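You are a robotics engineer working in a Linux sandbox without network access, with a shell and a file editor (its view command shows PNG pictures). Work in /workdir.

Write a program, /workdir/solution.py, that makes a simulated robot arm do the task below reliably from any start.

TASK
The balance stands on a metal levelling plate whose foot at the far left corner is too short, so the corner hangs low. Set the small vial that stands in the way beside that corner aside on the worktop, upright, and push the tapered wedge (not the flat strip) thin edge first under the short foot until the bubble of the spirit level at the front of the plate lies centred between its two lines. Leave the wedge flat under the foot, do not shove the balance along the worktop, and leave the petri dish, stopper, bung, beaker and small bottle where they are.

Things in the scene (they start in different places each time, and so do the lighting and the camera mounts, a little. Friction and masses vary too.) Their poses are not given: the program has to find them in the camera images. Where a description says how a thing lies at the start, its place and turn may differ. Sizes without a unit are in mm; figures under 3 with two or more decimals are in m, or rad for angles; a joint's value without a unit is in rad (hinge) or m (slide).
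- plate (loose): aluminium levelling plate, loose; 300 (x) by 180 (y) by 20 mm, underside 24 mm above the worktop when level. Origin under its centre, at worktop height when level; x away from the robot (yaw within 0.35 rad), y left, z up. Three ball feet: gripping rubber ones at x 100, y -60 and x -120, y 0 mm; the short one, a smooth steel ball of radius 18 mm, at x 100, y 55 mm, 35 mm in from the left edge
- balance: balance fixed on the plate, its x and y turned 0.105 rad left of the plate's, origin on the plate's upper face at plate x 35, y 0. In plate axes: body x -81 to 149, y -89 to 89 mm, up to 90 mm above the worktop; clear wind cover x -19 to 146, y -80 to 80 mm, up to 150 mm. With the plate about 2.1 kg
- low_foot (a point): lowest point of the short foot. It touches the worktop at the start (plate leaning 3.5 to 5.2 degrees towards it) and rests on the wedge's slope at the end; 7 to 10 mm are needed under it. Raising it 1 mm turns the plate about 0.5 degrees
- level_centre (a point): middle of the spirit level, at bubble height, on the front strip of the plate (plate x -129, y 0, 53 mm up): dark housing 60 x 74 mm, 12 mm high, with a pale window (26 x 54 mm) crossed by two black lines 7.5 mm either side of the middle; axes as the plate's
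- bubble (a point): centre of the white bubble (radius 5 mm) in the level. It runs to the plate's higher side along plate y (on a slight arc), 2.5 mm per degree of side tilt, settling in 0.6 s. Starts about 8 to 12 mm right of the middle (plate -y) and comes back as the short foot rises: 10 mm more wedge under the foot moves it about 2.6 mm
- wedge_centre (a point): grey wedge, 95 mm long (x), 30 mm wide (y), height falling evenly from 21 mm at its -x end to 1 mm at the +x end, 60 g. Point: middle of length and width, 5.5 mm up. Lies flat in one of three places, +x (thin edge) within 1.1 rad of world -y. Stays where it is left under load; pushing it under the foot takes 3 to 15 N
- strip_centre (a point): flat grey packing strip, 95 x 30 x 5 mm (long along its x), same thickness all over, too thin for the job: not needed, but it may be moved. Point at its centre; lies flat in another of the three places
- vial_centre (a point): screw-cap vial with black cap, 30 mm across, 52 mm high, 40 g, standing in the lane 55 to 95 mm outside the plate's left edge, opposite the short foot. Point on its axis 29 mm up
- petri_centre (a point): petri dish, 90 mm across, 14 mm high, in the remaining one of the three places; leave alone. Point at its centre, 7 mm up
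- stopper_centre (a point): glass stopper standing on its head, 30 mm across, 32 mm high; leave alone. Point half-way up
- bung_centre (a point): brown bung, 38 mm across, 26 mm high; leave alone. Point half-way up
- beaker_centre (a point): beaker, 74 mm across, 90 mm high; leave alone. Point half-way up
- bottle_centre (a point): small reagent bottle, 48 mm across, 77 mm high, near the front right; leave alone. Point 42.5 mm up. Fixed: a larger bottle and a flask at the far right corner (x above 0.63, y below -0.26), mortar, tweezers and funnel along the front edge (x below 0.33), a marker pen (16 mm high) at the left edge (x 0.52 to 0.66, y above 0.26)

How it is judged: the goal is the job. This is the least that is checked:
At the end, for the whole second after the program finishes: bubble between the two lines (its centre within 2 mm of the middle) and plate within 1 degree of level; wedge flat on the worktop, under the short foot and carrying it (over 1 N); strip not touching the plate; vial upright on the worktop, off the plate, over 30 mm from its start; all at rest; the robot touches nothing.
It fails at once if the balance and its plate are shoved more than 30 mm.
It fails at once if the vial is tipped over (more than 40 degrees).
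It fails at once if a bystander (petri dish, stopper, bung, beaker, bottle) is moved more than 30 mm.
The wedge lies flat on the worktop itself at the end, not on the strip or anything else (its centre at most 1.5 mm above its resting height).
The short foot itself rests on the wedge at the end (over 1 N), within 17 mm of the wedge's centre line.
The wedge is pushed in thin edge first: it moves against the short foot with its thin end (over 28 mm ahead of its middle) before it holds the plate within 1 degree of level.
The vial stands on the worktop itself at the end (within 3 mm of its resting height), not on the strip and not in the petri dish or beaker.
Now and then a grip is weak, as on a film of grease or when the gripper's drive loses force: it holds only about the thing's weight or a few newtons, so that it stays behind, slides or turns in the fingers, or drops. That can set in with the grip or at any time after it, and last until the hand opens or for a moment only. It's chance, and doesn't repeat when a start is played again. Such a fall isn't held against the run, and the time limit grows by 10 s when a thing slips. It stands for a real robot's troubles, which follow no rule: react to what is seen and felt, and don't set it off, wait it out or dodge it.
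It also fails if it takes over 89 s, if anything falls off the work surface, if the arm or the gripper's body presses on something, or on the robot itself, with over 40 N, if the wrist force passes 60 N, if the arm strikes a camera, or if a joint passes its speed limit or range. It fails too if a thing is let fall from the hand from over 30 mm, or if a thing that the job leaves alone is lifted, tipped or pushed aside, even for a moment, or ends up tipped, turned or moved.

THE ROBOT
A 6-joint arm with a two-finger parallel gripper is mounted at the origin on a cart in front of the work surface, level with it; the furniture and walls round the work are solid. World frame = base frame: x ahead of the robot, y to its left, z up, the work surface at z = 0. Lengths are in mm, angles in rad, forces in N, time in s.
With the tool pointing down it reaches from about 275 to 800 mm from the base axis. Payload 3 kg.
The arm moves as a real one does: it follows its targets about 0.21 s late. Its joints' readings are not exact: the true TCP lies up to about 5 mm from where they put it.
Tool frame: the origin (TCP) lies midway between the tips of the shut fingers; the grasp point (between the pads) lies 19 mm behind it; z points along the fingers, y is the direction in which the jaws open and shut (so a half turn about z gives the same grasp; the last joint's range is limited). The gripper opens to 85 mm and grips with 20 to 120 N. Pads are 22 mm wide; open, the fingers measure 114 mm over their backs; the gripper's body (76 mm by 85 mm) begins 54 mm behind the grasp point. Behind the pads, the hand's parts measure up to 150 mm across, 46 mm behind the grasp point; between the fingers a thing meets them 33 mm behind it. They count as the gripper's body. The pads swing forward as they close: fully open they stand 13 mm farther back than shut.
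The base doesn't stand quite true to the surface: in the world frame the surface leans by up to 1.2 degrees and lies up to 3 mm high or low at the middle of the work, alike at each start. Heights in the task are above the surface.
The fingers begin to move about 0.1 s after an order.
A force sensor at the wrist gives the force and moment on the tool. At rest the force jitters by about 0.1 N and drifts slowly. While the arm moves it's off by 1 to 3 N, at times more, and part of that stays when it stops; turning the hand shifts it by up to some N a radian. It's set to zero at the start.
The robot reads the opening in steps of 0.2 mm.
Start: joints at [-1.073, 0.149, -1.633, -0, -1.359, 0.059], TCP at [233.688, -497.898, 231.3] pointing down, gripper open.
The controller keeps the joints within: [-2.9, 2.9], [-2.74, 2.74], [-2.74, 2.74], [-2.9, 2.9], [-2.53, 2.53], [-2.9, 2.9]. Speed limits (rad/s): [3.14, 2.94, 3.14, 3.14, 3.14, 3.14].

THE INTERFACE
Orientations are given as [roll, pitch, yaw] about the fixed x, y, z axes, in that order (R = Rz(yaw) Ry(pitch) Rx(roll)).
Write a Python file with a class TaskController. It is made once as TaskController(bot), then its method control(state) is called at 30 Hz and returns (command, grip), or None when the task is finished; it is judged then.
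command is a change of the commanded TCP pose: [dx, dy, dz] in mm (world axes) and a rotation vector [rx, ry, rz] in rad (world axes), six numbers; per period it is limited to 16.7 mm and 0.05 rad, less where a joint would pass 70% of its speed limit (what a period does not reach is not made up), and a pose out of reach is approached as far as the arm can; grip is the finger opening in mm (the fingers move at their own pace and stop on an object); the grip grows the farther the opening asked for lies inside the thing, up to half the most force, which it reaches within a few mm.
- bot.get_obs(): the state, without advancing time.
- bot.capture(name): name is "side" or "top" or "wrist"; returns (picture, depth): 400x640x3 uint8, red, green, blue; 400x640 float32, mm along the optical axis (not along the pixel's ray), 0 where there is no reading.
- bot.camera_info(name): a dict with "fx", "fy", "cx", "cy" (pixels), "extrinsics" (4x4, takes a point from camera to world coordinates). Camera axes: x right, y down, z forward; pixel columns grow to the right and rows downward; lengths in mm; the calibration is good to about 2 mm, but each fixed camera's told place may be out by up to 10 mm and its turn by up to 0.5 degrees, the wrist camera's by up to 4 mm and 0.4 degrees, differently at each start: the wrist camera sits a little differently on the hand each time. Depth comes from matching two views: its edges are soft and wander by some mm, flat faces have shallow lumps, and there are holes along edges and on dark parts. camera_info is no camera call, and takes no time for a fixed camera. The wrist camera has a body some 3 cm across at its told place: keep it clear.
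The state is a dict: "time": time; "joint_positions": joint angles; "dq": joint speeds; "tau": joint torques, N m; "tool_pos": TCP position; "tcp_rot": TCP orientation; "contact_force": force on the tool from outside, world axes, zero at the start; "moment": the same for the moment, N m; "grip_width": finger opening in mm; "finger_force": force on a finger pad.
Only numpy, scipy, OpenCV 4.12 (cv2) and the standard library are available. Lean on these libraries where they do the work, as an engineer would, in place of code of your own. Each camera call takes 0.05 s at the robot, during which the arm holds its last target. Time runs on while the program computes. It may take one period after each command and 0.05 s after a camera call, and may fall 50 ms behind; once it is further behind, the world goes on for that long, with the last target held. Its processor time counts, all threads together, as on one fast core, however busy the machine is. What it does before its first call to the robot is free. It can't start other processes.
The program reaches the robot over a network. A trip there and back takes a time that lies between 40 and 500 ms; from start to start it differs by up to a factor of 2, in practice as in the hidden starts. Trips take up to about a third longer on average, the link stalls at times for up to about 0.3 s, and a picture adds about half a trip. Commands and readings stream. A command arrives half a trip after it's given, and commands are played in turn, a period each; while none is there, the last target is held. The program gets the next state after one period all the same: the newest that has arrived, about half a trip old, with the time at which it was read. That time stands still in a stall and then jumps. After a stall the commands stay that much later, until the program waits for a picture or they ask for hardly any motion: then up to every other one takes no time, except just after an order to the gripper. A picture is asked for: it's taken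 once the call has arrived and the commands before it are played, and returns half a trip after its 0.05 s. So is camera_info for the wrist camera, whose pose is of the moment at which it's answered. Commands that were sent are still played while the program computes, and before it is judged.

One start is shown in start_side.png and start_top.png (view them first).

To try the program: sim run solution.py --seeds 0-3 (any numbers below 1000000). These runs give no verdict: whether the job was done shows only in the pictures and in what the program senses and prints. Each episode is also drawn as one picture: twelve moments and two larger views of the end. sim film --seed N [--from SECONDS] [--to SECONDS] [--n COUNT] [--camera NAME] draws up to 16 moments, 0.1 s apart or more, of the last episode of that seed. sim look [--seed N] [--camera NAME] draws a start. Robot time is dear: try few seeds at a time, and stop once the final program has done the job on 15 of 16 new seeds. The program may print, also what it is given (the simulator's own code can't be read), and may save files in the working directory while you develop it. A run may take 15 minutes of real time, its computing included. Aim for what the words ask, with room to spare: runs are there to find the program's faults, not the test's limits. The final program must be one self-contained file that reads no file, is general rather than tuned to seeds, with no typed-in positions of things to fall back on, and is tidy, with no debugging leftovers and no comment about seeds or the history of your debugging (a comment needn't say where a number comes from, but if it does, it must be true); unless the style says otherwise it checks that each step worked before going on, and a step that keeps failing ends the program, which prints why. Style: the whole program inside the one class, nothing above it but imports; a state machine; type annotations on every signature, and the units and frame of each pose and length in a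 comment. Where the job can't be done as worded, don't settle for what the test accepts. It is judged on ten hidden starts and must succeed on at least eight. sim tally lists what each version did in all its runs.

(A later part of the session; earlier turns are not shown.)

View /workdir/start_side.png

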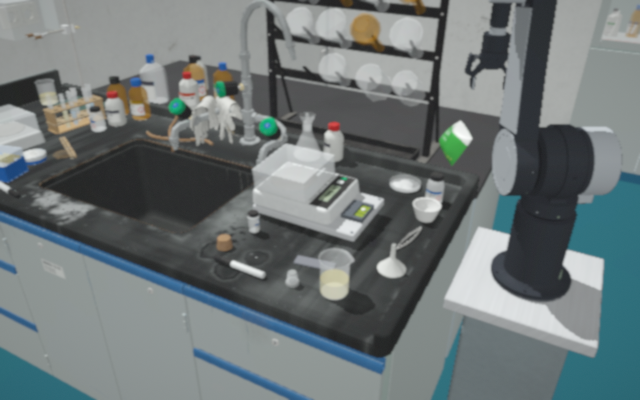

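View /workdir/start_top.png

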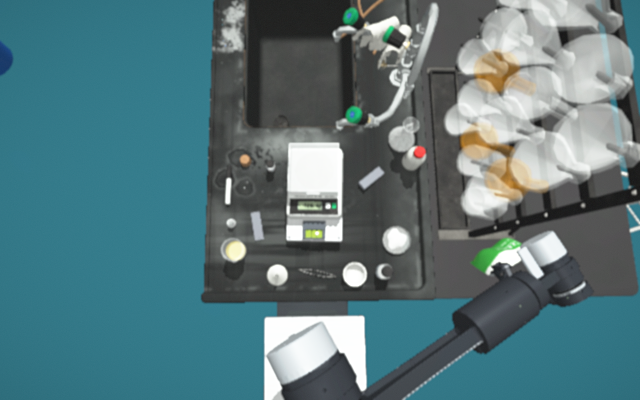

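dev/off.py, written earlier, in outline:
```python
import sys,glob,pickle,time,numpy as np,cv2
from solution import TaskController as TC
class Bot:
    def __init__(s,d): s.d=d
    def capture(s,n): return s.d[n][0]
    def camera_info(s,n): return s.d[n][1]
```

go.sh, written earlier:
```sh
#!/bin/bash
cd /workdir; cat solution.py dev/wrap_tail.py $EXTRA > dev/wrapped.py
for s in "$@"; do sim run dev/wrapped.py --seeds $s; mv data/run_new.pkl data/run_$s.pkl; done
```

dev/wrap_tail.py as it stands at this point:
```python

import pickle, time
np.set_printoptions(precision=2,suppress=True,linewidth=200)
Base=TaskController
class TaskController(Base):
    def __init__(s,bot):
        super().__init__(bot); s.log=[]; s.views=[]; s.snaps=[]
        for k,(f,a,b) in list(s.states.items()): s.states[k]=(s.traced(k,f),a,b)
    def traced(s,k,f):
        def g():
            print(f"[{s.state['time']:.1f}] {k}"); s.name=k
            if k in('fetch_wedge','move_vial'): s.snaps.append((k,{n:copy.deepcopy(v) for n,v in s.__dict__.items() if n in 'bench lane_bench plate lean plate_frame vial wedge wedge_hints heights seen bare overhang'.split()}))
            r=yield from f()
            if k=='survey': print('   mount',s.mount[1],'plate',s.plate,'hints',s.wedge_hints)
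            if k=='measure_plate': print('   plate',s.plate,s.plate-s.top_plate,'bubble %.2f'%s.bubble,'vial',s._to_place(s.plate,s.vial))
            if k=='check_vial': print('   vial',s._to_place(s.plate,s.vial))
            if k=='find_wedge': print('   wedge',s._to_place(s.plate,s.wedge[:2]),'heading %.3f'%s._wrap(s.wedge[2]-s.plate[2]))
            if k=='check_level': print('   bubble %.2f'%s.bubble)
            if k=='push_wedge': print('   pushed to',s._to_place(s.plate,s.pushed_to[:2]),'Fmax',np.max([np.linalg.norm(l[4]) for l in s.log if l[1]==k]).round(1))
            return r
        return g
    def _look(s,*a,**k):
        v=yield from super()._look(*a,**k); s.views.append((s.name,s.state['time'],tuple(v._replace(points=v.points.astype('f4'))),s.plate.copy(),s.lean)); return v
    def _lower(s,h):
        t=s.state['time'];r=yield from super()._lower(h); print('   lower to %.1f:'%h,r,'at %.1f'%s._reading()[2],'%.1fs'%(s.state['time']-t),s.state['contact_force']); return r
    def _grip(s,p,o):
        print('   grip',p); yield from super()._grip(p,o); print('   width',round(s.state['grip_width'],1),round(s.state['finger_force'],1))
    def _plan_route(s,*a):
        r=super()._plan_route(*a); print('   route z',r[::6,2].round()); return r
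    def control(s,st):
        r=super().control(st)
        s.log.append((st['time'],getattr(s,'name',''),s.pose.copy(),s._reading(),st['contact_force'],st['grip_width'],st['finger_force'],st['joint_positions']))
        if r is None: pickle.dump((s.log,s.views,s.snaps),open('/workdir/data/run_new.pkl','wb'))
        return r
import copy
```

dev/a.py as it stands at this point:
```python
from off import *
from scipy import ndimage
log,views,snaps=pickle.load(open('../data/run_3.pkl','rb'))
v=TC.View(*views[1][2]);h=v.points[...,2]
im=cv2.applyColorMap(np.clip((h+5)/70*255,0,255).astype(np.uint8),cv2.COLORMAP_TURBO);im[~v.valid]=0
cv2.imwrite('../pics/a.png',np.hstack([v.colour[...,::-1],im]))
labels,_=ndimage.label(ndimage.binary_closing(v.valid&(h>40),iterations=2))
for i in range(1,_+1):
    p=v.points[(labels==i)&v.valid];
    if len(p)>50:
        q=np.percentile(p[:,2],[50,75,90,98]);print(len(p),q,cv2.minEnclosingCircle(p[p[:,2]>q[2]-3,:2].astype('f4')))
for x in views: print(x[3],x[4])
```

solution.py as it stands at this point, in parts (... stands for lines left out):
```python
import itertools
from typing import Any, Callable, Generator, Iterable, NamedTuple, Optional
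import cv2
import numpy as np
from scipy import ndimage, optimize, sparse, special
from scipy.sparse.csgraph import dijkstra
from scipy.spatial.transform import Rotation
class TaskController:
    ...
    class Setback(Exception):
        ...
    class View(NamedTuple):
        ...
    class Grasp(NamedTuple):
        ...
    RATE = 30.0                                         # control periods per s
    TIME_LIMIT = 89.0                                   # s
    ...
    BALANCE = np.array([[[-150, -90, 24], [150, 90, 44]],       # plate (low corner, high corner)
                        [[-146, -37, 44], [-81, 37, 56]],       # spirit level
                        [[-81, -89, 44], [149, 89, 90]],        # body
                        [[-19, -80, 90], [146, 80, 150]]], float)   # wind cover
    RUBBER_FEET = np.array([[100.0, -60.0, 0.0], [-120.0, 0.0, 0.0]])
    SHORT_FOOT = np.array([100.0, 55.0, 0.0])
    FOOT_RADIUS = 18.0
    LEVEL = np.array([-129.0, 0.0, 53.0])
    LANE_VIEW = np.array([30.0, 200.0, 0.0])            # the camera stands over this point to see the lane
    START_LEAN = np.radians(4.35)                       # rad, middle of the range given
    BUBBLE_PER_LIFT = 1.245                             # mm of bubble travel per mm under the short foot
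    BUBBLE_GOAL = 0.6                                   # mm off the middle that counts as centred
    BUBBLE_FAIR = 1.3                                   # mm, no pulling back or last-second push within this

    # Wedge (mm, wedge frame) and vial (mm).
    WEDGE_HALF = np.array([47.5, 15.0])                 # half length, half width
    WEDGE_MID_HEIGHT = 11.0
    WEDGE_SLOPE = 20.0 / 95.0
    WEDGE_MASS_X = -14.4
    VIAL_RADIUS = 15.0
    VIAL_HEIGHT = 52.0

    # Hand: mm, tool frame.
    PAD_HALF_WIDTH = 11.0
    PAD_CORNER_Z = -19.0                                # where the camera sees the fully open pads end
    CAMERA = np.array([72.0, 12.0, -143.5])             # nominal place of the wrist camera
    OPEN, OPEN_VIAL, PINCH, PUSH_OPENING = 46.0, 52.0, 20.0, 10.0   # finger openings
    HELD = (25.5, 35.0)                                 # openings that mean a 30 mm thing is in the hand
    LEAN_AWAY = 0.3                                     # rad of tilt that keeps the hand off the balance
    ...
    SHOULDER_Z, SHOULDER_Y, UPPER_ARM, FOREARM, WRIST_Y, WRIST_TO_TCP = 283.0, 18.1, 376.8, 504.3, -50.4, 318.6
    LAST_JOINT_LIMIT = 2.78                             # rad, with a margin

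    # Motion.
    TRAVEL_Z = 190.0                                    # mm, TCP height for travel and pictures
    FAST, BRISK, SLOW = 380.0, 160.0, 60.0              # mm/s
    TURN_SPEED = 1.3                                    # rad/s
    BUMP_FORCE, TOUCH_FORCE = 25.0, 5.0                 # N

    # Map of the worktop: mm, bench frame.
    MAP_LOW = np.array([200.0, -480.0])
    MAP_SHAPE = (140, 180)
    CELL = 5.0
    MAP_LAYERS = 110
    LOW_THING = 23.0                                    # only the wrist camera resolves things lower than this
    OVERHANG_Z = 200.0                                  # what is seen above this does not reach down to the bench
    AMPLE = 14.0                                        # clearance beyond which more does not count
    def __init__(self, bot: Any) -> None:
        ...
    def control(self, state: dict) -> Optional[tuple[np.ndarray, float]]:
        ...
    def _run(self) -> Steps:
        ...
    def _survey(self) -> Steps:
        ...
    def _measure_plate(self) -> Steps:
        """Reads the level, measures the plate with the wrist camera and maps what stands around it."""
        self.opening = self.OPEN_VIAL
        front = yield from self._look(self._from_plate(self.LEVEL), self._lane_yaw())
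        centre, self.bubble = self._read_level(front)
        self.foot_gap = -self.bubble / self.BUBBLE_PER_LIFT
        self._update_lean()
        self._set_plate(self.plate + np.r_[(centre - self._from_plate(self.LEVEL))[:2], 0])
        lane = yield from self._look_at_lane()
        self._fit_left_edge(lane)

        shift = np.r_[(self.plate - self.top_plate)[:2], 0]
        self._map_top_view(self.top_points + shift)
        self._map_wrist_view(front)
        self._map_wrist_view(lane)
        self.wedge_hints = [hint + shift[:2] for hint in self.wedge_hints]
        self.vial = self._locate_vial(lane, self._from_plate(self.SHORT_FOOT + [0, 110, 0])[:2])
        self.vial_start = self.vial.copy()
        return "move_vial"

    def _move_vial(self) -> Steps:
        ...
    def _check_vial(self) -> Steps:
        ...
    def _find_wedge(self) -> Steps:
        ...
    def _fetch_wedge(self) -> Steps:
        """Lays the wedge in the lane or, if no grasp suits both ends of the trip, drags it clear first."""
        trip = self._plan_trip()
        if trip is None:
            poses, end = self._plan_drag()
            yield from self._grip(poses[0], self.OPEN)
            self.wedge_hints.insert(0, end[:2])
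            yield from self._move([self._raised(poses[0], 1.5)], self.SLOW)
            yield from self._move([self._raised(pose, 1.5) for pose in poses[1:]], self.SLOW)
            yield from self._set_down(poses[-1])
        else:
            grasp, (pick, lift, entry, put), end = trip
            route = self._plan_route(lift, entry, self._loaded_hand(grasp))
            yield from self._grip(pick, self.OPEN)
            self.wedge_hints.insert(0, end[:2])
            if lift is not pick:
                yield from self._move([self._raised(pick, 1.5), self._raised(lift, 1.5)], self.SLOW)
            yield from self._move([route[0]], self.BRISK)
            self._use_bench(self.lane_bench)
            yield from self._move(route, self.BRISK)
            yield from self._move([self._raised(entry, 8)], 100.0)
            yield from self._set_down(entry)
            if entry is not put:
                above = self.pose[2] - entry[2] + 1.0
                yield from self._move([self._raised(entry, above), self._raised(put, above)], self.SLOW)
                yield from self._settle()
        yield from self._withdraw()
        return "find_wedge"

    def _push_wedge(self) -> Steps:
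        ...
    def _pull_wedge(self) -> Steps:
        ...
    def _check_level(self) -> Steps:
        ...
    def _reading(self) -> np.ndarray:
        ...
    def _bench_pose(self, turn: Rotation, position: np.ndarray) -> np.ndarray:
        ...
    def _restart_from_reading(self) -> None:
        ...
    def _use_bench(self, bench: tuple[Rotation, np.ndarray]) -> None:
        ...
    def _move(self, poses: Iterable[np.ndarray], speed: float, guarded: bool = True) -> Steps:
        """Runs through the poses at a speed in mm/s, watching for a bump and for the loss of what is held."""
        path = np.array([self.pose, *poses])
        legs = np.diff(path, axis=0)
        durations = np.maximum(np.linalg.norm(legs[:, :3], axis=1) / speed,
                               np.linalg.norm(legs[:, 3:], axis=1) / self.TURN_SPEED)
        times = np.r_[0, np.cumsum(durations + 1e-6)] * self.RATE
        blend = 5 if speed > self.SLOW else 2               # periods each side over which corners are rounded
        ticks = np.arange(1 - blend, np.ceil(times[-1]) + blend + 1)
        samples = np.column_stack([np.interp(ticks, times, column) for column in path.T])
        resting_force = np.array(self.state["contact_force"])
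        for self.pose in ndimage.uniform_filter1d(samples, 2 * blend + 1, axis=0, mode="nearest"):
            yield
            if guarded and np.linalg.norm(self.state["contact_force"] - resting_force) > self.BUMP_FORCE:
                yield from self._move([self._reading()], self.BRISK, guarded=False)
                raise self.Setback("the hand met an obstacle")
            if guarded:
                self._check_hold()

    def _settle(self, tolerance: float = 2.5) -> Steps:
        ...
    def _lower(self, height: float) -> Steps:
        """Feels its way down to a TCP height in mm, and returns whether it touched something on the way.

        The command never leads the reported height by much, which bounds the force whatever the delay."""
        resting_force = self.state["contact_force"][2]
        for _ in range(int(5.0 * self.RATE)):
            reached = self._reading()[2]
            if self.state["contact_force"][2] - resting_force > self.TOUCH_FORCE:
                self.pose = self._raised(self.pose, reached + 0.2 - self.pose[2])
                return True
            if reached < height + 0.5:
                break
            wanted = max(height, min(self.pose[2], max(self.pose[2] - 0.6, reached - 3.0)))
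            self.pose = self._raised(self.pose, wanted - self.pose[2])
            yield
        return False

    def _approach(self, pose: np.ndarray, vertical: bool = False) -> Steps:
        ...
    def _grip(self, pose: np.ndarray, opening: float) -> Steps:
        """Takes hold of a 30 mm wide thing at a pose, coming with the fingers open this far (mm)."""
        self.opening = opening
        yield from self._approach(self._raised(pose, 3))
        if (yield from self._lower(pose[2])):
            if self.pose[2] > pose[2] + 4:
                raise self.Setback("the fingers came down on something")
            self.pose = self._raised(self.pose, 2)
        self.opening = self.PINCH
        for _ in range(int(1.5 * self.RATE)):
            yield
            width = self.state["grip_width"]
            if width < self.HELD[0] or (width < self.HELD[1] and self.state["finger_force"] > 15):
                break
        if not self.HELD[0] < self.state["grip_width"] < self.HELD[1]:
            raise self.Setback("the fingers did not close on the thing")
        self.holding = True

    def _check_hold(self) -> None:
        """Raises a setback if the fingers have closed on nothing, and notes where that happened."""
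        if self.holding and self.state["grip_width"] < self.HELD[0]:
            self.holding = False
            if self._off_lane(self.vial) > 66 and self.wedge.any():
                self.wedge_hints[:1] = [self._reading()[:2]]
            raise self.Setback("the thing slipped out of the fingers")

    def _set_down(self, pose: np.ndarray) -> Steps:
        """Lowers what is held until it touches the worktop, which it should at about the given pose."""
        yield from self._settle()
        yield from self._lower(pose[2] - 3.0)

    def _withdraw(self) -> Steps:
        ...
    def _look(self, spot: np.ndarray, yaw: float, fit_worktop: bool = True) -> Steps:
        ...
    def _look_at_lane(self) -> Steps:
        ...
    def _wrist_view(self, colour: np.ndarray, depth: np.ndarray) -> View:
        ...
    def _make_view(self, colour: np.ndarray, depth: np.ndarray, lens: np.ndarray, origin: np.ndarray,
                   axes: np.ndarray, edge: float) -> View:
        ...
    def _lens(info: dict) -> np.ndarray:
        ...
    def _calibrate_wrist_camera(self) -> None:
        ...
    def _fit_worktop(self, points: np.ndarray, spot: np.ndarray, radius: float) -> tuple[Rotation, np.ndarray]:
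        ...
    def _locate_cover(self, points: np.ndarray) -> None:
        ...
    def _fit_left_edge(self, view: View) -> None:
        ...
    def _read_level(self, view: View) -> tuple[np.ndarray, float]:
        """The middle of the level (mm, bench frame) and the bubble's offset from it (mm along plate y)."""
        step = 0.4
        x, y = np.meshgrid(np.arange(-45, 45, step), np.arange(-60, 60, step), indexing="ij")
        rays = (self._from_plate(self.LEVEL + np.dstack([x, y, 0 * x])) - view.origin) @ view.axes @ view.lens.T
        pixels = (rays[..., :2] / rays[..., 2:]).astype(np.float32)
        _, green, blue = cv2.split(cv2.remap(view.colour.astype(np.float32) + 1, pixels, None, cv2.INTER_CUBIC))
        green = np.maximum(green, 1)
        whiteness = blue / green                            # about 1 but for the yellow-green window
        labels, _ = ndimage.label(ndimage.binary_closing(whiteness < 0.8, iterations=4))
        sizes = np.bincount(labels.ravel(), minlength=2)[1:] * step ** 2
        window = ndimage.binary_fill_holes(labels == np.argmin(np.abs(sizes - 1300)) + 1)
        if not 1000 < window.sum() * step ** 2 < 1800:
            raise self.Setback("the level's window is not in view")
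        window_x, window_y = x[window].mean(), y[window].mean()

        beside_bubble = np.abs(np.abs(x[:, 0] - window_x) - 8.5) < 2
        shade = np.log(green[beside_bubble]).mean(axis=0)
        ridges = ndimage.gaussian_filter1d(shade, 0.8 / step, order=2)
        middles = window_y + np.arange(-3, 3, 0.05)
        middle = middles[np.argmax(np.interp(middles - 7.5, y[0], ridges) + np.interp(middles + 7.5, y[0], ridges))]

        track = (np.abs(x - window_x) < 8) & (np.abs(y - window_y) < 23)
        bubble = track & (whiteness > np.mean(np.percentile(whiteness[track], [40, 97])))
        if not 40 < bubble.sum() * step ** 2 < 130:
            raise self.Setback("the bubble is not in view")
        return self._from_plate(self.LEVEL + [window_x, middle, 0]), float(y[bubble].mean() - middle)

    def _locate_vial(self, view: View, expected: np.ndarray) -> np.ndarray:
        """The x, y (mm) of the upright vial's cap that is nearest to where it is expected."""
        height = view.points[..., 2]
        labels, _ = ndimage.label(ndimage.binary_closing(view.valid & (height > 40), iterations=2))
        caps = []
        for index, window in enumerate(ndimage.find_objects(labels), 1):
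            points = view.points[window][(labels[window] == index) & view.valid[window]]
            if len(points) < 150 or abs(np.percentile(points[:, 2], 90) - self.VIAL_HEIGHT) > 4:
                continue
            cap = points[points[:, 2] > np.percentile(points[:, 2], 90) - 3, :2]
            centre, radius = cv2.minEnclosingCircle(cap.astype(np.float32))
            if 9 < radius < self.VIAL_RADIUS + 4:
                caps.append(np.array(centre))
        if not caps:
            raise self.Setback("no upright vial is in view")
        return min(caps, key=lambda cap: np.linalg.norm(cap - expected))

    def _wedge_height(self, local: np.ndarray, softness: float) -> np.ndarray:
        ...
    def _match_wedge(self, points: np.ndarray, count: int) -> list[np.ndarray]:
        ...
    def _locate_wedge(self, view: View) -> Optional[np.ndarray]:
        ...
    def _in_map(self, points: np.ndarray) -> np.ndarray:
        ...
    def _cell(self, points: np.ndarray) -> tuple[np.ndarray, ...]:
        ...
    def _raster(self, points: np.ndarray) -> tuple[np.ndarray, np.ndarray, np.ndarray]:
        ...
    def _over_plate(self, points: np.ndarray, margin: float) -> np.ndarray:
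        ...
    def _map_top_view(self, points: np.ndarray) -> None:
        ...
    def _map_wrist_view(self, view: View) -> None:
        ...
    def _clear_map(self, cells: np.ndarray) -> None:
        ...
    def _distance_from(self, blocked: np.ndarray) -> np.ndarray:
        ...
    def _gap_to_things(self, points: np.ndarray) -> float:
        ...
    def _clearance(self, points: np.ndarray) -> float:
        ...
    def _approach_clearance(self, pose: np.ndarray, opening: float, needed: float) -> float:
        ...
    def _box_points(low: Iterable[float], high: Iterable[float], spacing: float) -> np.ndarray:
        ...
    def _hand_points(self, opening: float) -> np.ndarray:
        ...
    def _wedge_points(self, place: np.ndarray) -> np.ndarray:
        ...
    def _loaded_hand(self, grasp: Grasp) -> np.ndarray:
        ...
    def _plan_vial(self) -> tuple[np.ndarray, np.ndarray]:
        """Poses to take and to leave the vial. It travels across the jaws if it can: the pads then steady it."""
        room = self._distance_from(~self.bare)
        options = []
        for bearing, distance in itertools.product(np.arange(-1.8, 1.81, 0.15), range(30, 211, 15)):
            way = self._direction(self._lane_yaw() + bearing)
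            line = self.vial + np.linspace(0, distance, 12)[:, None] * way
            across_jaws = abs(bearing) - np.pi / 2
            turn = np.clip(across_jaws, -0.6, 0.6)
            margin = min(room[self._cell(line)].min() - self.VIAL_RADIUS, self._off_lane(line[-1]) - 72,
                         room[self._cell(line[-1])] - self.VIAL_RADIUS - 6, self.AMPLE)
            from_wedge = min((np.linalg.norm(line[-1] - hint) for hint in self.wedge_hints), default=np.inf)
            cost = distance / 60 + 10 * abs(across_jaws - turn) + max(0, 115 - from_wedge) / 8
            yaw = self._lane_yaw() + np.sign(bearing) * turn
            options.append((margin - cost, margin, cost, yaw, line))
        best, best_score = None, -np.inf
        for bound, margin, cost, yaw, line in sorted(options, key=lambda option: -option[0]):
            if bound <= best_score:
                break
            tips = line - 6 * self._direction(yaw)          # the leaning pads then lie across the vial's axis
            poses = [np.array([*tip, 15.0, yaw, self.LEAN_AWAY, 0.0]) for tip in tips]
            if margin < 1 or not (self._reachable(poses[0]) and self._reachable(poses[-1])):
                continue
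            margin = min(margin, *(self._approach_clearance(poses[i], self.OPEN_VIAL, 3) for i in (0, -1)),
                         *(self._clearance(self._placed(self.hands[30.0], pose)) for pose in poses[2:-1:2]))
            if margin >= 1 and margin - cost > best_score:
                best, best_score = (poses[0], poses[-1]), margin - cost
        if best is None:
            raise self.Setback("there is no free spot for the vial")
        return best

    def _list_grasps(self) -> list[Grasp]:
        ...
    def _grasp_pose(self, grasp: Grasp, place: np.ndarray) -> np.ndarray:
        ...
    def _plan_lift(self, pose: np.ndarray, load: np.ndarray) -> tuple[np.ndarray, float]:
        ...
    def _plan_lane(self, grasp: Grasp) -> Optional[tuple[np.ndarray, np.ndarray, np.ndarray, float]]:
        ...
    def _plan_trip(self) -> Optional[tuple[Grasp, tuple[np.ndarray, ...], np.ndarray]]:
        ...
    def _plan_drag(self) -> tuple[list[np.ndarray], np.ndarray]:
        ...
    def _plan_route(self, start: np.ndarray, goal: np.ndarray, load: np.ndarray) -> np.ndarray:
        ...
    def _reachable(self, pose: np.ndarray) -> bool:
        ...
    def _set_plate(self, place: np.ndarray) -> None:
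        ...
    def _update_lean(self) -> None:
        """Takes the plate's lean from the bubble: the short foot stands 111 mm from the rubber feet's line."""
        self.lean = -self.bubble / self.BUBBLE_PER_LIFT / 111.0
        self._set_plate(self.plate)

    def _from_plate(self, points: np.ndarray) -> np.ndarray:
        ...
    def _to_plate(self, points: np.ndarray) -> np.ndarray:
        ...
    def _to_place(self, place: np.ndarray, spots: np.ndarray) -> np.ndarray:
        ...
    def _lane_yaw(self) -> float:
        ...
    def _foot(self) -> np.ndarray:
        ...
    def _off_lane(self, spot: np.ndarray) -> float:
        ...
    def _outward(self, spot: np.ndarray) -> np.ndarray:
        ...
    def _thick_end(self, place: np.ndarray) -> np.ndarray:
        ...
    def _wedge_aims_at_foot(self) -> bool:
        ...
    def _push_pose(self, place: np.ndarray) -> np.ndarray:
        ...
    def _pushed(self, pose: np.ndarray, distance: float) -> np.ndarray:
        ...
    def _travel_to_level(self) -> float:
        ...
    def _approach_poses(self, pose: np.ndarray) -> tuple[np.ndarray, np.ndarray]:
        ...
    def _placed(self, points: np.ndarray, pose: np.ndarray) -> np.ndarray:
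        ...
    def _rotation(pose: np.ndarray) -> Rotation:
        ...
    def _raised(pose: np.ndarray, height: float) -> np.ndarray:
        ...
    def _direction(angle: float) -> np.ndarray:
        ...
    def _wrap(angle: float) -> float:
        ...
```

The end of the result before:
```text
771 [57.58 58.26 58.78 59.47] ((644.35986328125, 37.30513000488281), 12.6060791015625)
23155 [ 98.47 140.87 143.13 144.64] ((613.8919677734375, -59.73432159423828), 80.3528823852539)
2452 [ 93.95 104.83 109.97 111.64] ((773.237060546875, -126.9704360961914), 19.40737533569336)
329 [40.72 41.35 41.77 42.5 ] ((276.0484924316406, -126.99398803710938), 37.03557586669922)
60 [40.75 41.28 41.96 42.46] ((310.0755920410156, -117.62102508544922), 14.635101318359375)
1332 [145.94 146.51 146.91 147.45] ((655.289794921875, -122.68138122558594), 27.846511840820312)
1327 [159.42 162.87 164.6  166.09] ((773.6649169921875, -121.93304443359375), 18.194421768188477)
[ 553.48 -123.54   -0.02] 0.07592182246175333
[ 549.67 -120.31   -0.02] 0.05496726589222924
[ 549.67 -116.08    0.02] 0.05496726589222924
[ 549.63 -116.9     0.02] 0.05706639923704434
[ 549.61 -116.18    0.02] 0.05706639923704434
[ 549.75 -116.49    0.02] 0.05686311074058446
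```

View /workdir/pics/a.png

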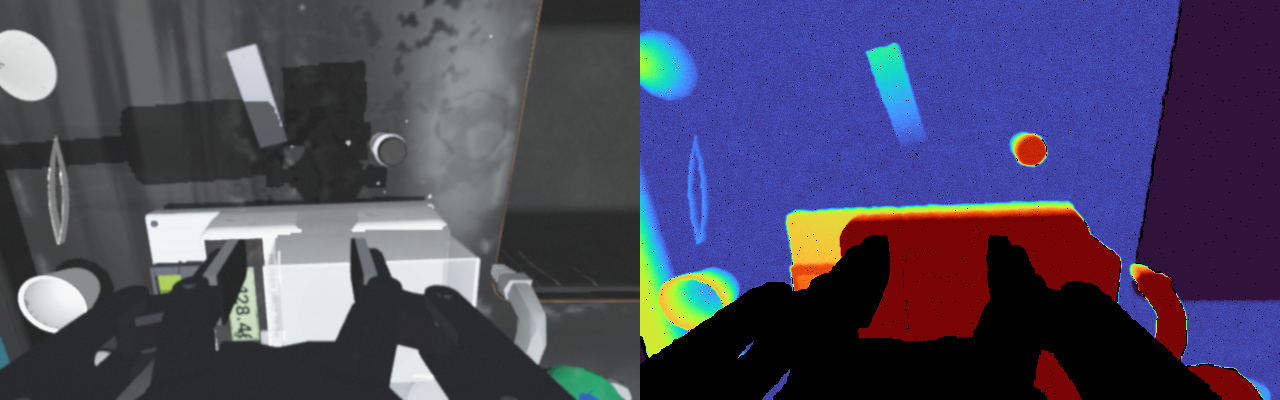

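```bash
cd /workdir; python3 - <<'E'
s=open('solution.py').read()
s=s.replace("    VIAL_HEIGHT = 52.0\n","    VIAL_TOP = (47.0, 64.0)                             # heights at which its cap may be seen\n")
s=s.replace("abs(np.percentile(points[:, 2], 90) - self.VIAL_HEIGHT) > 4:","not self.VIAL_TOP[0] < np.percentile(points[:, 2], 90) < self.VIAL_TOP[1]:")
s=s.replace("np.array([*tip, 15.0, yaw,","np.array([*tip, 17.0, yaw,")
open('solution.py','w').write(s)
E
cd dev; cat > lv.py <<'E'
from off import *
log,views,snaps=pickle.load(open(f'../data/run_{sys.argv[1]}.pkl','rb'))
c=TC(None);ims=[]
for name,t,v,plate,lean in views:
    v=TC.View(*v);c.lean=lean;c._set_plate(plate)
    if np.linalg.norm(c._to_plate(v.origin)[:2]-[-129,0])>60: continue
    P=v.points[v.smooth];q=c._to_plate(P);R=np.c_[c._to_place(plate,P[:,:2]),P[:,2]]
    def fit(k):
        A=np.c_[R[k,:2],np.ones(k.sum())];w=np.linalg.lstsq(A,R[k,2],rcond=None)[0];kk=abs(A@w-R[k,2])<2;return np.linalg.lstsq(A[kk],R[k,2][kk],rcond=None)[0]
    tab=fit((abs(P[:,2])<6)&(abs(R[:,0]+129)<200)&(abs(R[:,1])<200))
    pl=fit((abs(q[:,2]-44)<5)&(abs(q[:,0]+120)<22)&(abs(abs(q[:,1])-62)<18))
    cen,b=c._read_level(v)
    print(name,round(t,1),'bubble %.2f'%b,'side tilt by depth %.2f deg'%np.degrees(pl[1]-tab[1]),'-> %.2f'%(2.5*np.degrees(pl[1]-tab[1])),c._to_plate(cen))
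    r=(cen-v.origin)@v.axes@v.lens.T;u,w=(r[:2]/r[2]).astype(int);ims.append(cv2.resize(v.colour[w-40:w+40,u-30:u+30,::-1],None,fx=6,fy=6,interpolation=cv2.INTER_CUBIC))
cv2.imwrite('../pics/a.png',np.hstack(ims))
E
python3 lv.py 3; ./go.sh 3
```

```text
measure_plate 4.1 bubble -7.60 side tilt by depth -3.49 deg -> -8.72 [-133.15    2.11   53.  ]
measure_plate 7.9 bubble -7.89 side tilt by depth -3.46 deg -> -8.64 [-129.03   -0.71   53.  ]
measure_plate 11.6 bubble -7.86 side tilt by depth -3.44 deg -> -8.60 [-128.87   -0.32   53.  ]
seed 3: ran (57.34 s, 1.44 s of it while the program computed)
  peaks (forces smoothed over 0.04 s; joint_speed as a share of its limit): {'wrist_N': 20.88, 'joint_speed': 0.37}
  printed:
    [0.0] survey
       mount [  71.87   12.15 -141.65] plate [ 553.48 -123.54   -0.02] hints [array([517.5,  77.5])]
    [0.0] measure_plate
       plate [ 549.64 -116.07    0.02] [-3.83  7.48  0.03] bubble -7.76 vial [ 97.45 151.97]
    [6.0] move_vial
       grip [644.24  31.47  17.     1.51   0.3    0.  ]
       lower to 17.0: False at 17.6 5.0s [-1.6  -0.9  -0.04]
       width 27.7 58.7
       lower to 14.0: False at 14.5 2.5s [-0.86 -0.94  2.45]
    [20.0] check_vial
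       vial [185.37 143.62]
    [21.7] find_wedge
       wedge [-28.9  200.97] heading -1.351
    [23.0] fetch_wedge
       route z [17. 17. 17.]
       grip [513.05 102.89   3.     1.81   0.     0.  ]
       lower to 3.0: False at 3.5 5.0s [-1.37 -1.3  -0.16]
       width 28.4 61.9
       lower to 0.0: True at 4.2 1.8s [-2.09  0.07  5.23]
    [36.7] find_wedge
       wedge [101.11 175.92] heading -1.572
    [37.9] push_wedge
       pushed to [100.57 139.56] Fmax 5.2
    [46.0] check_level
       bubble -1.82
    [48.0] push_wedge
       pushed to [100.52 132.14] Fmax 5.2
    [53.7] check_level
       bubble 0.07
    done at 55.8 s: the bubble is +0.07 mm off the middle
seed 3 drawn, picture: /workdir/pics/film_32_3.png
1 run
```

```bash
cd /workdir/dev; python3 lv.py 3; cat > tr.py <<'E'
from off import *
log,views,snaps=pickle.load(open(f'../data/run_{sys.argv[1]}.pkl','rb'))
a,b,k=float(sys.argv[2]),float(sys.argv[3]),int(sys.argv[4])
for l in [l for l in log if a<=l[0]<=b][::k]: print('%.2f'%l[0],l[1][:6],l[2][:3],(l[3]-l[2])[:3],l[4],round(l[5],1),round(l[6]))
E
python3 tr.py 3 23.5 36 5
```

View /workdir/pics/film_32_3.png

View /workdir/pics/a.png

```text
measure_plate 4.2 bubble -7.76 side tilt by depth -3.52 deg -> -8.79 [-133.16    2.29   53.  ]
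check_level 48.0 bubble -1.82 side tilt by depth -0.97 deg -> -2.42 [-129.56   -3.12   53.  ]
check_level 55.8 bubble 0.07 side tilt by depth 0.05 deg -> 0.13 [-129.09   -1.5    53.  ]
23.52 fetch_ [507.12  66.64 187.16] [ -4.64 -29.04   3.61] [-1.12 -0.9  -0.35] 45.9 0
23.69 fetch_ [511.78  95.11 159.49] [ -9.55 -54.25  31.26] [-1.73 -2.14 -0.03] 45.9 0
23.86 fetch_ [513.05 102.89 104.94] [ -8.98 -43.66  83.58] [-0.91 -0.35  0.26] 45.9 0
24.02 fetch_ [513.05 102.89  63.58] [ -1.07 -17.1  105.06] [0.38 1.12 0.42] 45.9 0
24.18 fetch_ [513.05 102.89  51.  ] [ 4.96 -2.14 78.65] [-0.59 -0.24 -0.63] 45.9 0
24.36 fetch_ [513.05 102.89  46.45] [ 4.04  1.35 36.38] [-0.83 -2.08 -1.77] 45.9 0
24.52 fetch_ [513.05 102.89  34.33] [ 2.81  1.41 26.07] [-1.48 -1.27 -0.15] 45.9 0
24.69 fetch_ [513.05 102.89  18.27] [ 1.79  1.03 32.9 ] [-0.65 -1.84  0.61] 45.9 0
24.86 fetch_ [513.05 102.89   8.42] [ 1.17  0.81 31.09] [-0.97 -0.85 -0.28] 45.9 0
25.02 fetch_ [513.05 102.89   6.  ] [ 0.22  0.76 18.03] [-0.75 -0.8   0.27] 45.9 0
25.19 fetch_ [513.05 102.89   6.  ] [-0.24  0.49  6.46] [-1.17 -1.11  0.  ] 45.9 0
25.36 fetch_ [513.05 102.89   5.4 ] [-0.17  0.44  2.45] [-1.06 -1.39 -0.15] 45.9 0
25.52 fetch_ [513.05 102.89   4.07] [0.08 0.5  3.  ] [-1.36 -1.32 -0.14] 45.9 0
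25.69 fetch_ [513.05 102.89   3.37] [0.15 0.5  3.  ] [-1.3  -1.57  0.17] 45.9 0
25.85 fetch_ [513.05 102.89   3.  ] [-0.04  0.44  2.04] [-1.21 -1.51 -0.01] 45.9 0
26.02 fetch_ [513.05 102.89   3.  ] [-0.02  0.43  1.24] [-1.34 -1.09 -0.44] 45.9 0
26.19 fetch_ [513.05 102.89   3.  ] [-0.06  0.42  0.68] [-1.47 -1.21 -0.21] 45.9 0
26.36 fetch_ [513.05 102.89   3.  ] [-0.03  0.41  0.59] [-1.37 -0.91 -0.43] 45.9 0
26.52 fetch_ [513.05 102.89   3.  ] [ 0.13 -0.37  0.58] [-1.52 -1.23 -0.42] 45.9 0
26.69 fetch_ [513.05 102.89   3.  ] [ 0.16 -0.49  0.58] [-1.23 -1.04 -0.23] 45.9 0
26.85 fetch_ [513.05 102.89   3.  ] [ 0.16 -0.5   0.58] [-1.25 -1.1  -0.37] 45.9 0
27.02 fetch_ [513.05 102.89   3.  ] [ 0.17 -0.49  0.58] [-1.31 -1.13 -0.41] 45.9 0
27.18 fetch_ [513.05 102.89   3.  ] [ 0.17 -0.5   0.58] [-1.27 -1.19 -0.43] 45.9 0
27.36 fetch_ [513.05 102.89   3.  ] [ 0.16 -0.5   0.58] [-1.23 -1.22 -0.42] 45.9 0
27.52 fetch_ [513.05 102.89   3.  ] [ 0.17 -0.49  0.58] [-1.32 -1.22 -0.47] 45.9 0
27.68 fetch_ [513.05 102.89   3.  ] [ 0.17 -0.49  0.58] [-1.3  -1.21 -0.29] 45.9 0
27.85 fetch_ [513.05 102.89   3.  ] [ 0.17 -0.5   0.58] [-1.28 -1.26 -0.34] 45.9 0
28.02 fetch_ [513.05 102.89   3.  ] [ 0.04 -0.17  0.53] [-1.32 -1.33 -0.1 ] 45.9 0
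28.19 fetch_ [513.05 102.89   3.  ] [ 0.04 -0.17  0.52] [-1.36 -1.27 -0.14] 45.9 0
28.36 fetch_ [513.05 102.89   3.  ] [ 0.04 -0.17  0.53] [-1.57 -1.15 -0.14] 45.9 0
28.52 fetch_ [513.05 102.89   3.  ] [ 0.04 -0.17  0.53] [-1.37 -1.35 -0.2 ] 45.9 0
28.69 fetch_ [513.05 102.89   3.  ] [ 0.04 -0.16  0.53] [-1.46 -1.25 -0.07] 45.9 0
28.86 fetch_ [513.05 102.89   3.  ] [ 0.03 -0.17  0.53] [-1.4  -1.37 -0.16] 45.9 0
29.02 fetch_ [513.05 102.89   3.  ] [ 0.04 -0.16  0.53] [-1.25 -1.12 -0.32] 45.9 0
29.18 fetch_ [513.05 102.89   3.  ] [ 0.04 -0.17  0.53] [-1.36 -1.16 -0.17] 45.9 0
29.36 fetch_ [513.05 102.89   3.  ] [ 0.04 -0.16  0.53] [-1.4  -1.3  -0.15] 45.9 0
29.52 fetch_ [513.05 102.89   3.  ] [ 0.04 -0.17  0.52] [-1.22 -1.15 -0.35] 45.9 0
29.68 fetch_ [513.05 102.89   3.  ] [ 0.03 -0.17  0.53] [-1.3  -1.21 -0.11] 45.9 0
29.84 fetch_ [513.05 102.89   3.  ] [ 0.04 -0.17  0.53] [-1.38 -1.25 -0.18] 45.9 0
30.01 fetch_ [513.05 102.89   3.  ] [ 0.04 -0.16  0.52] [-1.34 -1.33 -0.21] 45.9 0
30.19 fetch_ [513.05 102.89   3.  ] [ 0.04 -0.16  0.53] [-1.2  -1.24 -0.11] 45.9 0
30.36 fetch_ [513.05 102.89   3.  ] [ 0.03 -0.16  0.53] [-1.37 -1.3  -0.16] 45.9 0
30.52 fetch_ [513.05 102.89   3.  ] [ 0.03 -0.17  0.52] [-1.44 -1.18 -0.16] 45.9 0
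30.69 fetch_ [513.05 102.89   3.  ] [ 0.04 -0.17  0.52] [-1.31 -1.17 -0.17] 35.3 0
30.86 fetch_ [513.05 102.89   7.  ] [ 0.29 -0.11 -3.26] [-1.89 -0.71 20.74] 28.2 61
31.02 fetch_ [513.05 102.89  13.36] [ 0.29 -0.11 -9.63] [-1.95 -0.76 20.64] 28.2 61
31.19 fetch_ [513.52 102.87  16.77] [ -0.18  -0.1  -13.29] [-2.   -0.64 20.59] 28.2 61
31.36 fetch_ [523.1  102.67  16.89] [-11.92  -0.4  -10.99] [-0.95 -1.26 -1.73] 28.2 59
31.52 fetch_ [544.71 101.51  17.  ] [-34.16   0.69  -5.16] [-1.72 -0.5  -1.03] 28.2 59
31.68 fetch_ [570.46  96.34  17.  ] [-50.81   6.32   1.57] [-1.5  -0.61 -0.38] 28.2 59
31.86 fetch_ [595.65  88.33  17.  ] [-55.61  13.91   3.52] [-1.35 -0.87 -2.43] 28.2 59
32.02 fetch_ [620.75  83.26  17.  ] [-57.33  15.07   3.05] [-1.93 -1.19 -0.93] 28.2 59
32.19 fetch_ [639.33  81.71  17.  ] [-50.94   9.94   3.16] [-2.29 -1.52 -0.73] 28.2 59
32.36 fetch_ [646.14  81.07  17.  ] [-32.85   4.81   3.22] [-1.19 -1.8  -0.76] 28.2 59
32.52 fetch_ [646.46  81.02  15.61] [-13.07   1.89   4.26] [-1.58 -2.65 -1.41] 28.2 59
32.69 fetch_ [646.46  81.02  12.88] [-2.81  0.59  6.48] [-0.15 -1.15 -0.19] 28.2 59
32.86 fetch_ [646.46  81.02  11.  ] [-0.51  0.32  6.62] [-1.59 -0.87 -0.75] 28.2 59
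33.02 fetch_ [646.46  81.02  11.  ] [-1.15  0.18  3.54] [-1.63 -0.93 -0.58] 28.2 59
33.19 fetch_ [646.46  81.02   9.8 ] [-1.9   0.03  2.38] [-2.12 -1.18 -1.12] 28.2 59
33.35 fetch_ [646.46  81.02   8.67] [-0.7   0.12  3.  ] [-1.37 -1.42 -0.64] 28.2 59
33.52 fetch_ [646.46  81.02   8.02] [-0.06 -0.22  3.  ] [-1.41 -1.22 -0.37] 28.2 59
33.69 fetch_ [646.46  81.02   6.7 ] [ 0.15 -0.2   3.  ] [-1.47 -0.67 -1.06] 28.2 59
33.86 fetch_ [646.46  81.02   6.05] [ 0.39 -0.17  3.  ] [-1.5  -0.69 -0.82] 28.2 59
34.01 fetch_ [646.46  81.02   5.14] [ 0.55 -0.15  3.  ] [-1.42 -1.15 -0.87] 28.2 59
34.19 fetch_ [646.46  81.02   4.29] [ 0.67 -0.13  3.  ] [-1.28 -1.1  -0.81] 28.2 59
34.35 fetch_ [646.46  81.02   3.55] [ 0.81 -0.13  3.  ] [-1.23 -1.02 -0.83] 28.2 59
34.52 fetch_ [646.46  81.02   2.74] [ 0.92 -0.12  3.  ] [-1.25 -0.8  -0.7 ] 28.2 59
34.69 fetch_ [646.46  81.02   2.03] [ 1.02 -0.11  3.  ] [-1.41 -1.13 -0.87] 28.2 59
34.86 fetch_ [646.46  81.02   1.32] [ 1.13 -0.1   3.  ] [-1.22 -0.72 -0.85] 28.2 59
35.02 fetch_ [646.46  81.02   4.39] [ 1.28 -0.39 -0.22] [-2.82 -0.18  7.51] 28.2 60
35.19 fetch_ [646.46  81.02   4.39] [ 1.29 -0.38 -0.24] [-4.15 -0.34 12.89] 28.2 61
35.36 fetch_ [646.46  81.02   5.85] [ 1.29 -0.42 -1.85] [-1.48 -1.22 -0.26] 45.7 0
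35.52 fetch_ [646.46  81.02  17.97] [  1.29  -0.41 -13.97] [-1.55 -1.09 -0.36] 45.9 0
35.68 fetch_ [646.46  81.02  37.73] [  0.8   -0.5  -34.01] [-0.76 -0.93  0.2 ] 45.9 0
35.86 fetch_ [646.46  81.02  48.48] [ -2.19  -0.91 -37.46] [-1.5  -1.75 -1.71] 45.9 0
```

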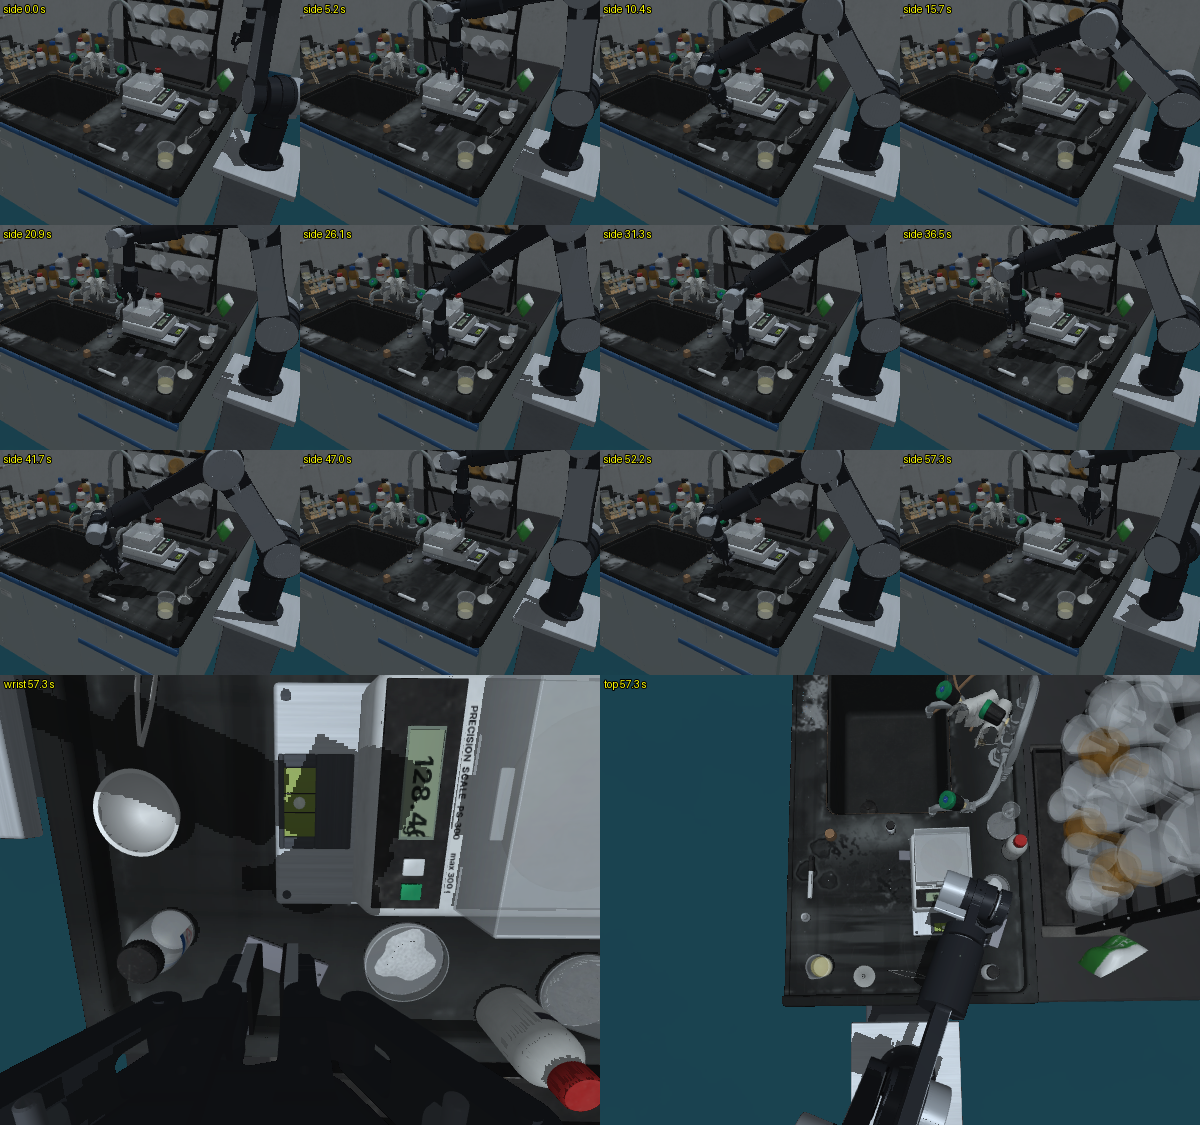

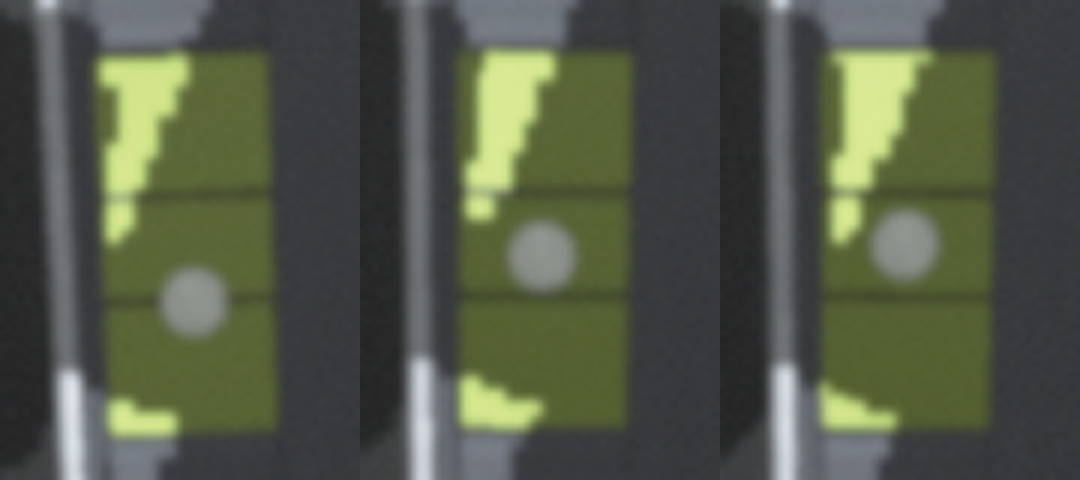

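```bash
cd /workdir; python3 - <<'E'
s=open('solution.py').read()
s=s.replace("if reached < height + 0.5:","if self.pose[2] <= height + 0.01 and reached < height + 1.2:")
s=s.replace("reached - 3.0)))","reached - 4.0)))")
s=s.replace("""        shade = np.log(green[beside_bubble]).mean(axis=0)
        ridges = ndimage.gaussian_filter1d(shade, 0.8 / step, order=2)
""","""        thin_dark = ndimage.black_tophat(np.log(green[beside_bubble]), (1, 9))    # lines, but not shadows
        ridges = ndimage.gaussian_filter1d(np.median(thin_dark, axis=0), 1.5)
""")
open('solution.py','w').write(s)
E
cat > dev/touch.py <<'E'
Base2=TaskController
class TaskController(Base2):
    def _move_vial(s):
        room=s._distance_from(~s.bare); room[(abs(s._to_place(s.plate,s.cells)[...,1])<170)]=0
        xy=s.cells[np.unravel_index(np.argmax(room),room.shape)];print(xy,room.max())
        for w,t in ((28,0),(10,0.3)):
            s.opening=w
            p=np.r_[xy,9+11*np.sin(t),s._lane_yaw(),t,0]
            if t==0: yield from s._approach(p)
            else:
                yield from s._move([s._raised(s.pose,10),p],100); yield from s._settle()
            f0=s.state['contact_force'][2];o=[]
            while s.state['contact_force'][2]-f0<12 and s.pose[2]>-12:
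                s.pose=s._raised(s.pose,-0.15); yield
                o.append((s.pose[2]-11*np.sin(t),s._reading()[2]-11*np.sin(t),s.state['contact_force'][2]-f0))
            print(w,t,np.array(o[-36::4]).T)
        yield from s._withdraw()
        return 'done'
E
EXTRA=dev/touch.py dev/go.sh 3 4; cd dev; python3 lv.py 4
```

```text
seed 3: stopped at 11.62 s: the force at the wrist passed 60 N (11.62 s, 0.38 s of it while the program computed)
  peaks (forces smoothed over 0.04 s; joint_speed as a share of its limit): {'wrist_N': 61.52, 'joint_speed': 0.31}
  printed:
    [0.0] survey
       mount [  71.87   12.15 -141.65] plate [ 553.48 -123.54   -0.02] hints [array([517.5,  77.5])]
    [0.0] measure_plate
       plate [ 549.69 -116.08    0.02] [-3.78  7.46  0.03] bubble -7.57 vial [ 97.57 151.99]
    [5.9] move_vial
    [402.5  72.5] 91.89149
    28 0 [[ 1.35  0.75  0.15 -0.45 -1.05 -1.65 -2.25 -2.85 -3.45]
     [ 3.49  2.89  2.29  1.69  1.09  0.49 -0.11 -0.7  -1.01]
     [-0.49 -0.29 -0.38 -0.41 -0.56 -0.66 -0.48 -0.29 -0.64]]
seed 3 drawn, picture: /workdir/pics/film_33_3.png
1 run
seed 4: ran (30.03 s, 0.58 s of it while the program computed)
  peaks (forces smoothed over 0.04 s; joint_speed as a share of its limit): {'wrist_N': 51.65, 'joint_speed': 0.3}
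  printed:
    [0.0] survey
       mount [  71.45   12.37 -146.95] plate [549.59  33.38  -0.28] hints [array([ 682.5, -177.5])]
    [0.0] measure_plate
       plate [555.53  26.65  -0.25] [ 5.93 -6.72  0.02] bubble -8.98 vial [108.18 151.16]
    [5.6] move_vial
    [612.5 192.5] 75.0
    28 0 [[ 1.8   1.2   0.6  -0.   -0.6  -1.2  -1.8  -2.4  -3.  ]
     [ 3.72  3.12  2.48  1.95  1.31  0.71  0.08 -0.48 -0.62]
     [ 0.25  0.34  0.2  -0.01  0.29  0.34  0.18 -0.04  7.67]]
    11.1 s, move_vial: the hand met an obstacle
    [12.5] check_vial
       vial [108.12 151.19]
    [13.5] move_vial
    [612.5 192.5] 75.0
    28 0 [[ 1.05  0.45 -0.15 -0.75 -1.35 -1.95 -2.55 -3.15 -3.75]
     [ 3.36  2.76  2.07  1.47  0.91  0.3  -0.29 -0.55 -0.55]
     [-0.22  0.15 -0.37 -0.35 -0.19 -0.2  -0.35  6.51  6.48]]
    19.2 s, move_vial: the hand met an obstacle
    [20.6] check_vial
       vial [108.56 151.07]
    [21.7] move_vial
    [607.5 192.5] 74.92249
    28 0 [[ 1.35  0.75  0.15 -0.45 -1.05 -1.65 -2.25 -2.85 -3.45]
     [ 3.29  2.69  2.09  1.49  0.89  0.29 -0.31 -0.58 -0.58]
     [ 0.31  0.3   0.55  0.51  0.44  0.88  0.65  7.79  7.68]]
    27.2 s, move_vial: the hand met an obstacle
    giving up: the hand met an obstacle
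seed 4 drawn, picture: /workdir/pics/film_34_4.png
1 run
measure_plate 3.7 bubble -8.98 side tilt by depth -4.28 deg -> -10.70 [-121.58   -8.31   53.  ]
mv: cannot stat 'data/run_new.pkl': No such file or directory
```

```bash
cd /workdir; python3 - <<'E'
s=open('solution.py').read()
def R(a,b):
    global s
    assert s.count(a)==1,(a,s.count(a)); s=s.replace(a,b)
R("reached - 4.0)))","reached - 2.0)))")
R("self.pose = self._raised(self.pose, reached + 0.2 - self.pose[2])","self.pose = self._raised(self.pose, reached + 0.3 - self.pose[2])")
R("if self.pose[2] <= height + 0.01 and reached < height + 1.2:","if self.pose[2] <= height + 0.01:")
R("BUMP_FORCE, TOUCH_FORCE = 25.0, 5.0","BUMP_FORCE, TOUCH_FORCE = 28.0, 4.0")
R("""        resting_force = np.array(self.state["contact_force"])
        for self.pose""","""        most_force = max(self.BUMP_FORCE, np.linalg.norm(self.state["contact_force"]) + 12)
        for self.pose""")
R("""np.linalg.norm(self.state["contact_force"] - resting_force) > self.BUMP_FORCE:
                yield from self._move([self._reading()], self.BRISK, guarded=False)""","""np.linalg.norm(self.state["contact_force"]) > most_force:
                yield from self._move([self._reading()], self.FAST, guarded=False)""")
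R("blend = 5 if speed > self.SLOW else 2               # periods each side over which corners are rounded",
  "blend = int(np.clip(times[-1] / 2, 1, 5 if speed > self.SLOW else 2))   # periods to round a corner")
R("yield from self._lower(pose[2] - 3.0)","yield from self._lower(pose[2] + 0.3)")
R("""            yield from self._move([self._raised(poses[0], 1.5)], self.SLOW)
            yield from self._move([self._raised(pose, 1.5) for pose in poses[1:]], self.SLOW)
""","""            yield from self._slide(poses)
""")
R("""                yield from self._move([self._raised(pick, 1.5), self._raised(lift, 1.5)], self.SLOW)
""","""                yield from self._slide([pick, lift])
""")
R("""            yield from self._move([self._raised(entry, 8)], 100.0)
            yield from self._set_down(entry)
            if entry is not put:
                above = self.pose[2] - entry[2] + 1.0
                yield from self._move([self._raised(entry, above), self._raised(put, above)], self.SLOW)
                yield from self._settle()
""","""            yield from self._move([self._raised(entry, 7)], 100.0)
            yield from self._set_down(entry)
            if entry is not put:
                put = self._raised(put, self.pose[2] - entry[2])
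                yield from self._slide([self.pose, put])
                yield from self._set_down(put)
""")
R('''    def _set_down(self''','''    def _slide(self, poses: list[np.ndarray]) -> Steps:
        """Takes the held wedge through the poses just off the worktop, low enough to pass under the plate."""
        yield from self._move([self._raised(poses[0], 2.5)], 15.0)
        yield from self._move([self._raised(pose, 2.5) for pose in poses[1:]], self.SLOW)

    def _set_down(self''')
R("self.foot_gap = -self.bubble / self.BUBBLE_PER_LIFT","self.foot_gap = -self.bubble / self.START_BUBBLE_PER_LIFT")
R("    BUBBLE_GOAL =","    START_BUBBLE_PER_LIFT = 1.1                         # the same, averaged over the way from the start\n    BUBBLE_GOAL =")
R("self.lean = -self.bubble / self.BUBBLE_PER_LIFT / 111.0","self.lean = -self.bubble / self.START_BUBBLE_PER_LIFT / 111.0")
R("""        if (yield from self._lower(pose[2])):
            if self.pose[2] > pose[2] + 4:
                raise self.Setback("the fingers came down on something")
            self.pose = self._raised(self.pose, 2)
""","""        if (yield from self._lower(pose[2])):
            raise self.Setback("the fingers came down on something")
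        yield from self._settle(1.5)
""")
open('solution.py','w').write(s)
E
dev/go.sh 56 10
```

```text
seed 56: ran (24.5 s, 4.4 s of it while the program computed)
  peaks (forces smoothed over 0.04 s; joint_speed as a share of its limit): {'wrist_N': 6.89, 'joint_speed': 0.32}
  printed:
    [0.0] survey
       mount [  69.8    11.27 -145.03] plate [ 555.23 -119.63    0.17] hints [array([ 602.5, -257.5])]
    [0.0] measure_plate
       plate [ 546.02 -108.75    0.09] [-9.21 10.88 -0.08] bubble -8.86 vial [100.36 157.12]
    [5.7] move_vial
       grip [630.46  51.13  17.     1.44   0.3    0.  ]
       lower to 17.0: False at 18.7 0.7s [-2.15  3.72 -0.55]
       width 27.4 58.7
       lower to 17.3: False at 19.0 2.1s [-1.73  3.54 -1.28]
    [14.7] check_vial
       vial [ 13.69 177.36]
    [15.9] find_wedge
       wedge [  29.27 -140.47] heading -2.189
    [18.2] fetch_wedge
    18.2 s, fetch_wedge: the wedge lies where the hand cannot get at it
    [18.2] find_wedge
       wedge [  29.97 -140.98] heading -2.186
    [20.1] fetch_wedge
    20.1 s, fetch_wedge: the wedge lies where the hand cannot get at it
    [20.1] find_wedge
       wedge [  29.67 -140.37] heading -2.186
    [21.8] fetch_wedge
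    21.8 s, fetch_wedge: the wedge lies where the hand cannot get at it
    giving up: the wedge lies where the hand cannot get at it
seed 56 drawn, picture: /workdir/pics/film_35_56.png
1 run
seed 10: ran (26.6 s, 3.41 s of it while the program computed)
  peaks (forces smoothed over 0.04 s; joint_speed as a share of its limit): {'wrist_N': 6.22, 'joint_speed': 0.43}
  printed:
    [0.0] survey
       mount [  74.42   14.81 -145.78] plate [ 559.66 -137.98   -0.21] hints [array([447.5, 312.5])]
    [0.0] measure_plate
       plate [ 557.71 -141.09   -0.22] [-1.95 -3.11 -0.01] bubble -8.69 vial [104.45 171.3 ]
    [5.7] move_vial
       grip [692.9   -1.06  17.     0.83   0.3    0.  ]
       lower to 17.0: False at 18.8 0.7s [ 0.82 -1.84  0.38]
       width 27.9 55.6
       lower to 17.3: True at 19.4 2.4s [ 0.5  -1.57  5.9 ]
    [15.4] check_vial
       vial [ 14.71 224.84]
    [16.9] find_wedge
       wedge [ 23.61 -94.82] heading -0.888
    [21.8] fetch_wedge
    21.8 s, fetch_wedge: the wedge lies where the hand cannot get at it
    [21.8] find_wedge
       wedge [ 24.36 -95.26] heading -0.889
    [23.2] fetch_wedge
    23.2 s, fetch_wedge: the wedge lies where the hand cannot get at it
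    [23.2] find_wedge
       wedge [ 22.75 -94.16] heading -0.882
    [24.1] fetch_wedge
    24.1 s, fetch_wedge: the wedge lies where the hand cannot get at it
    giving up: the wedge lies where the hand cannot get at it
seed 10 drawn, picture: /workdir/pics/film_36_10.png
1 run
```

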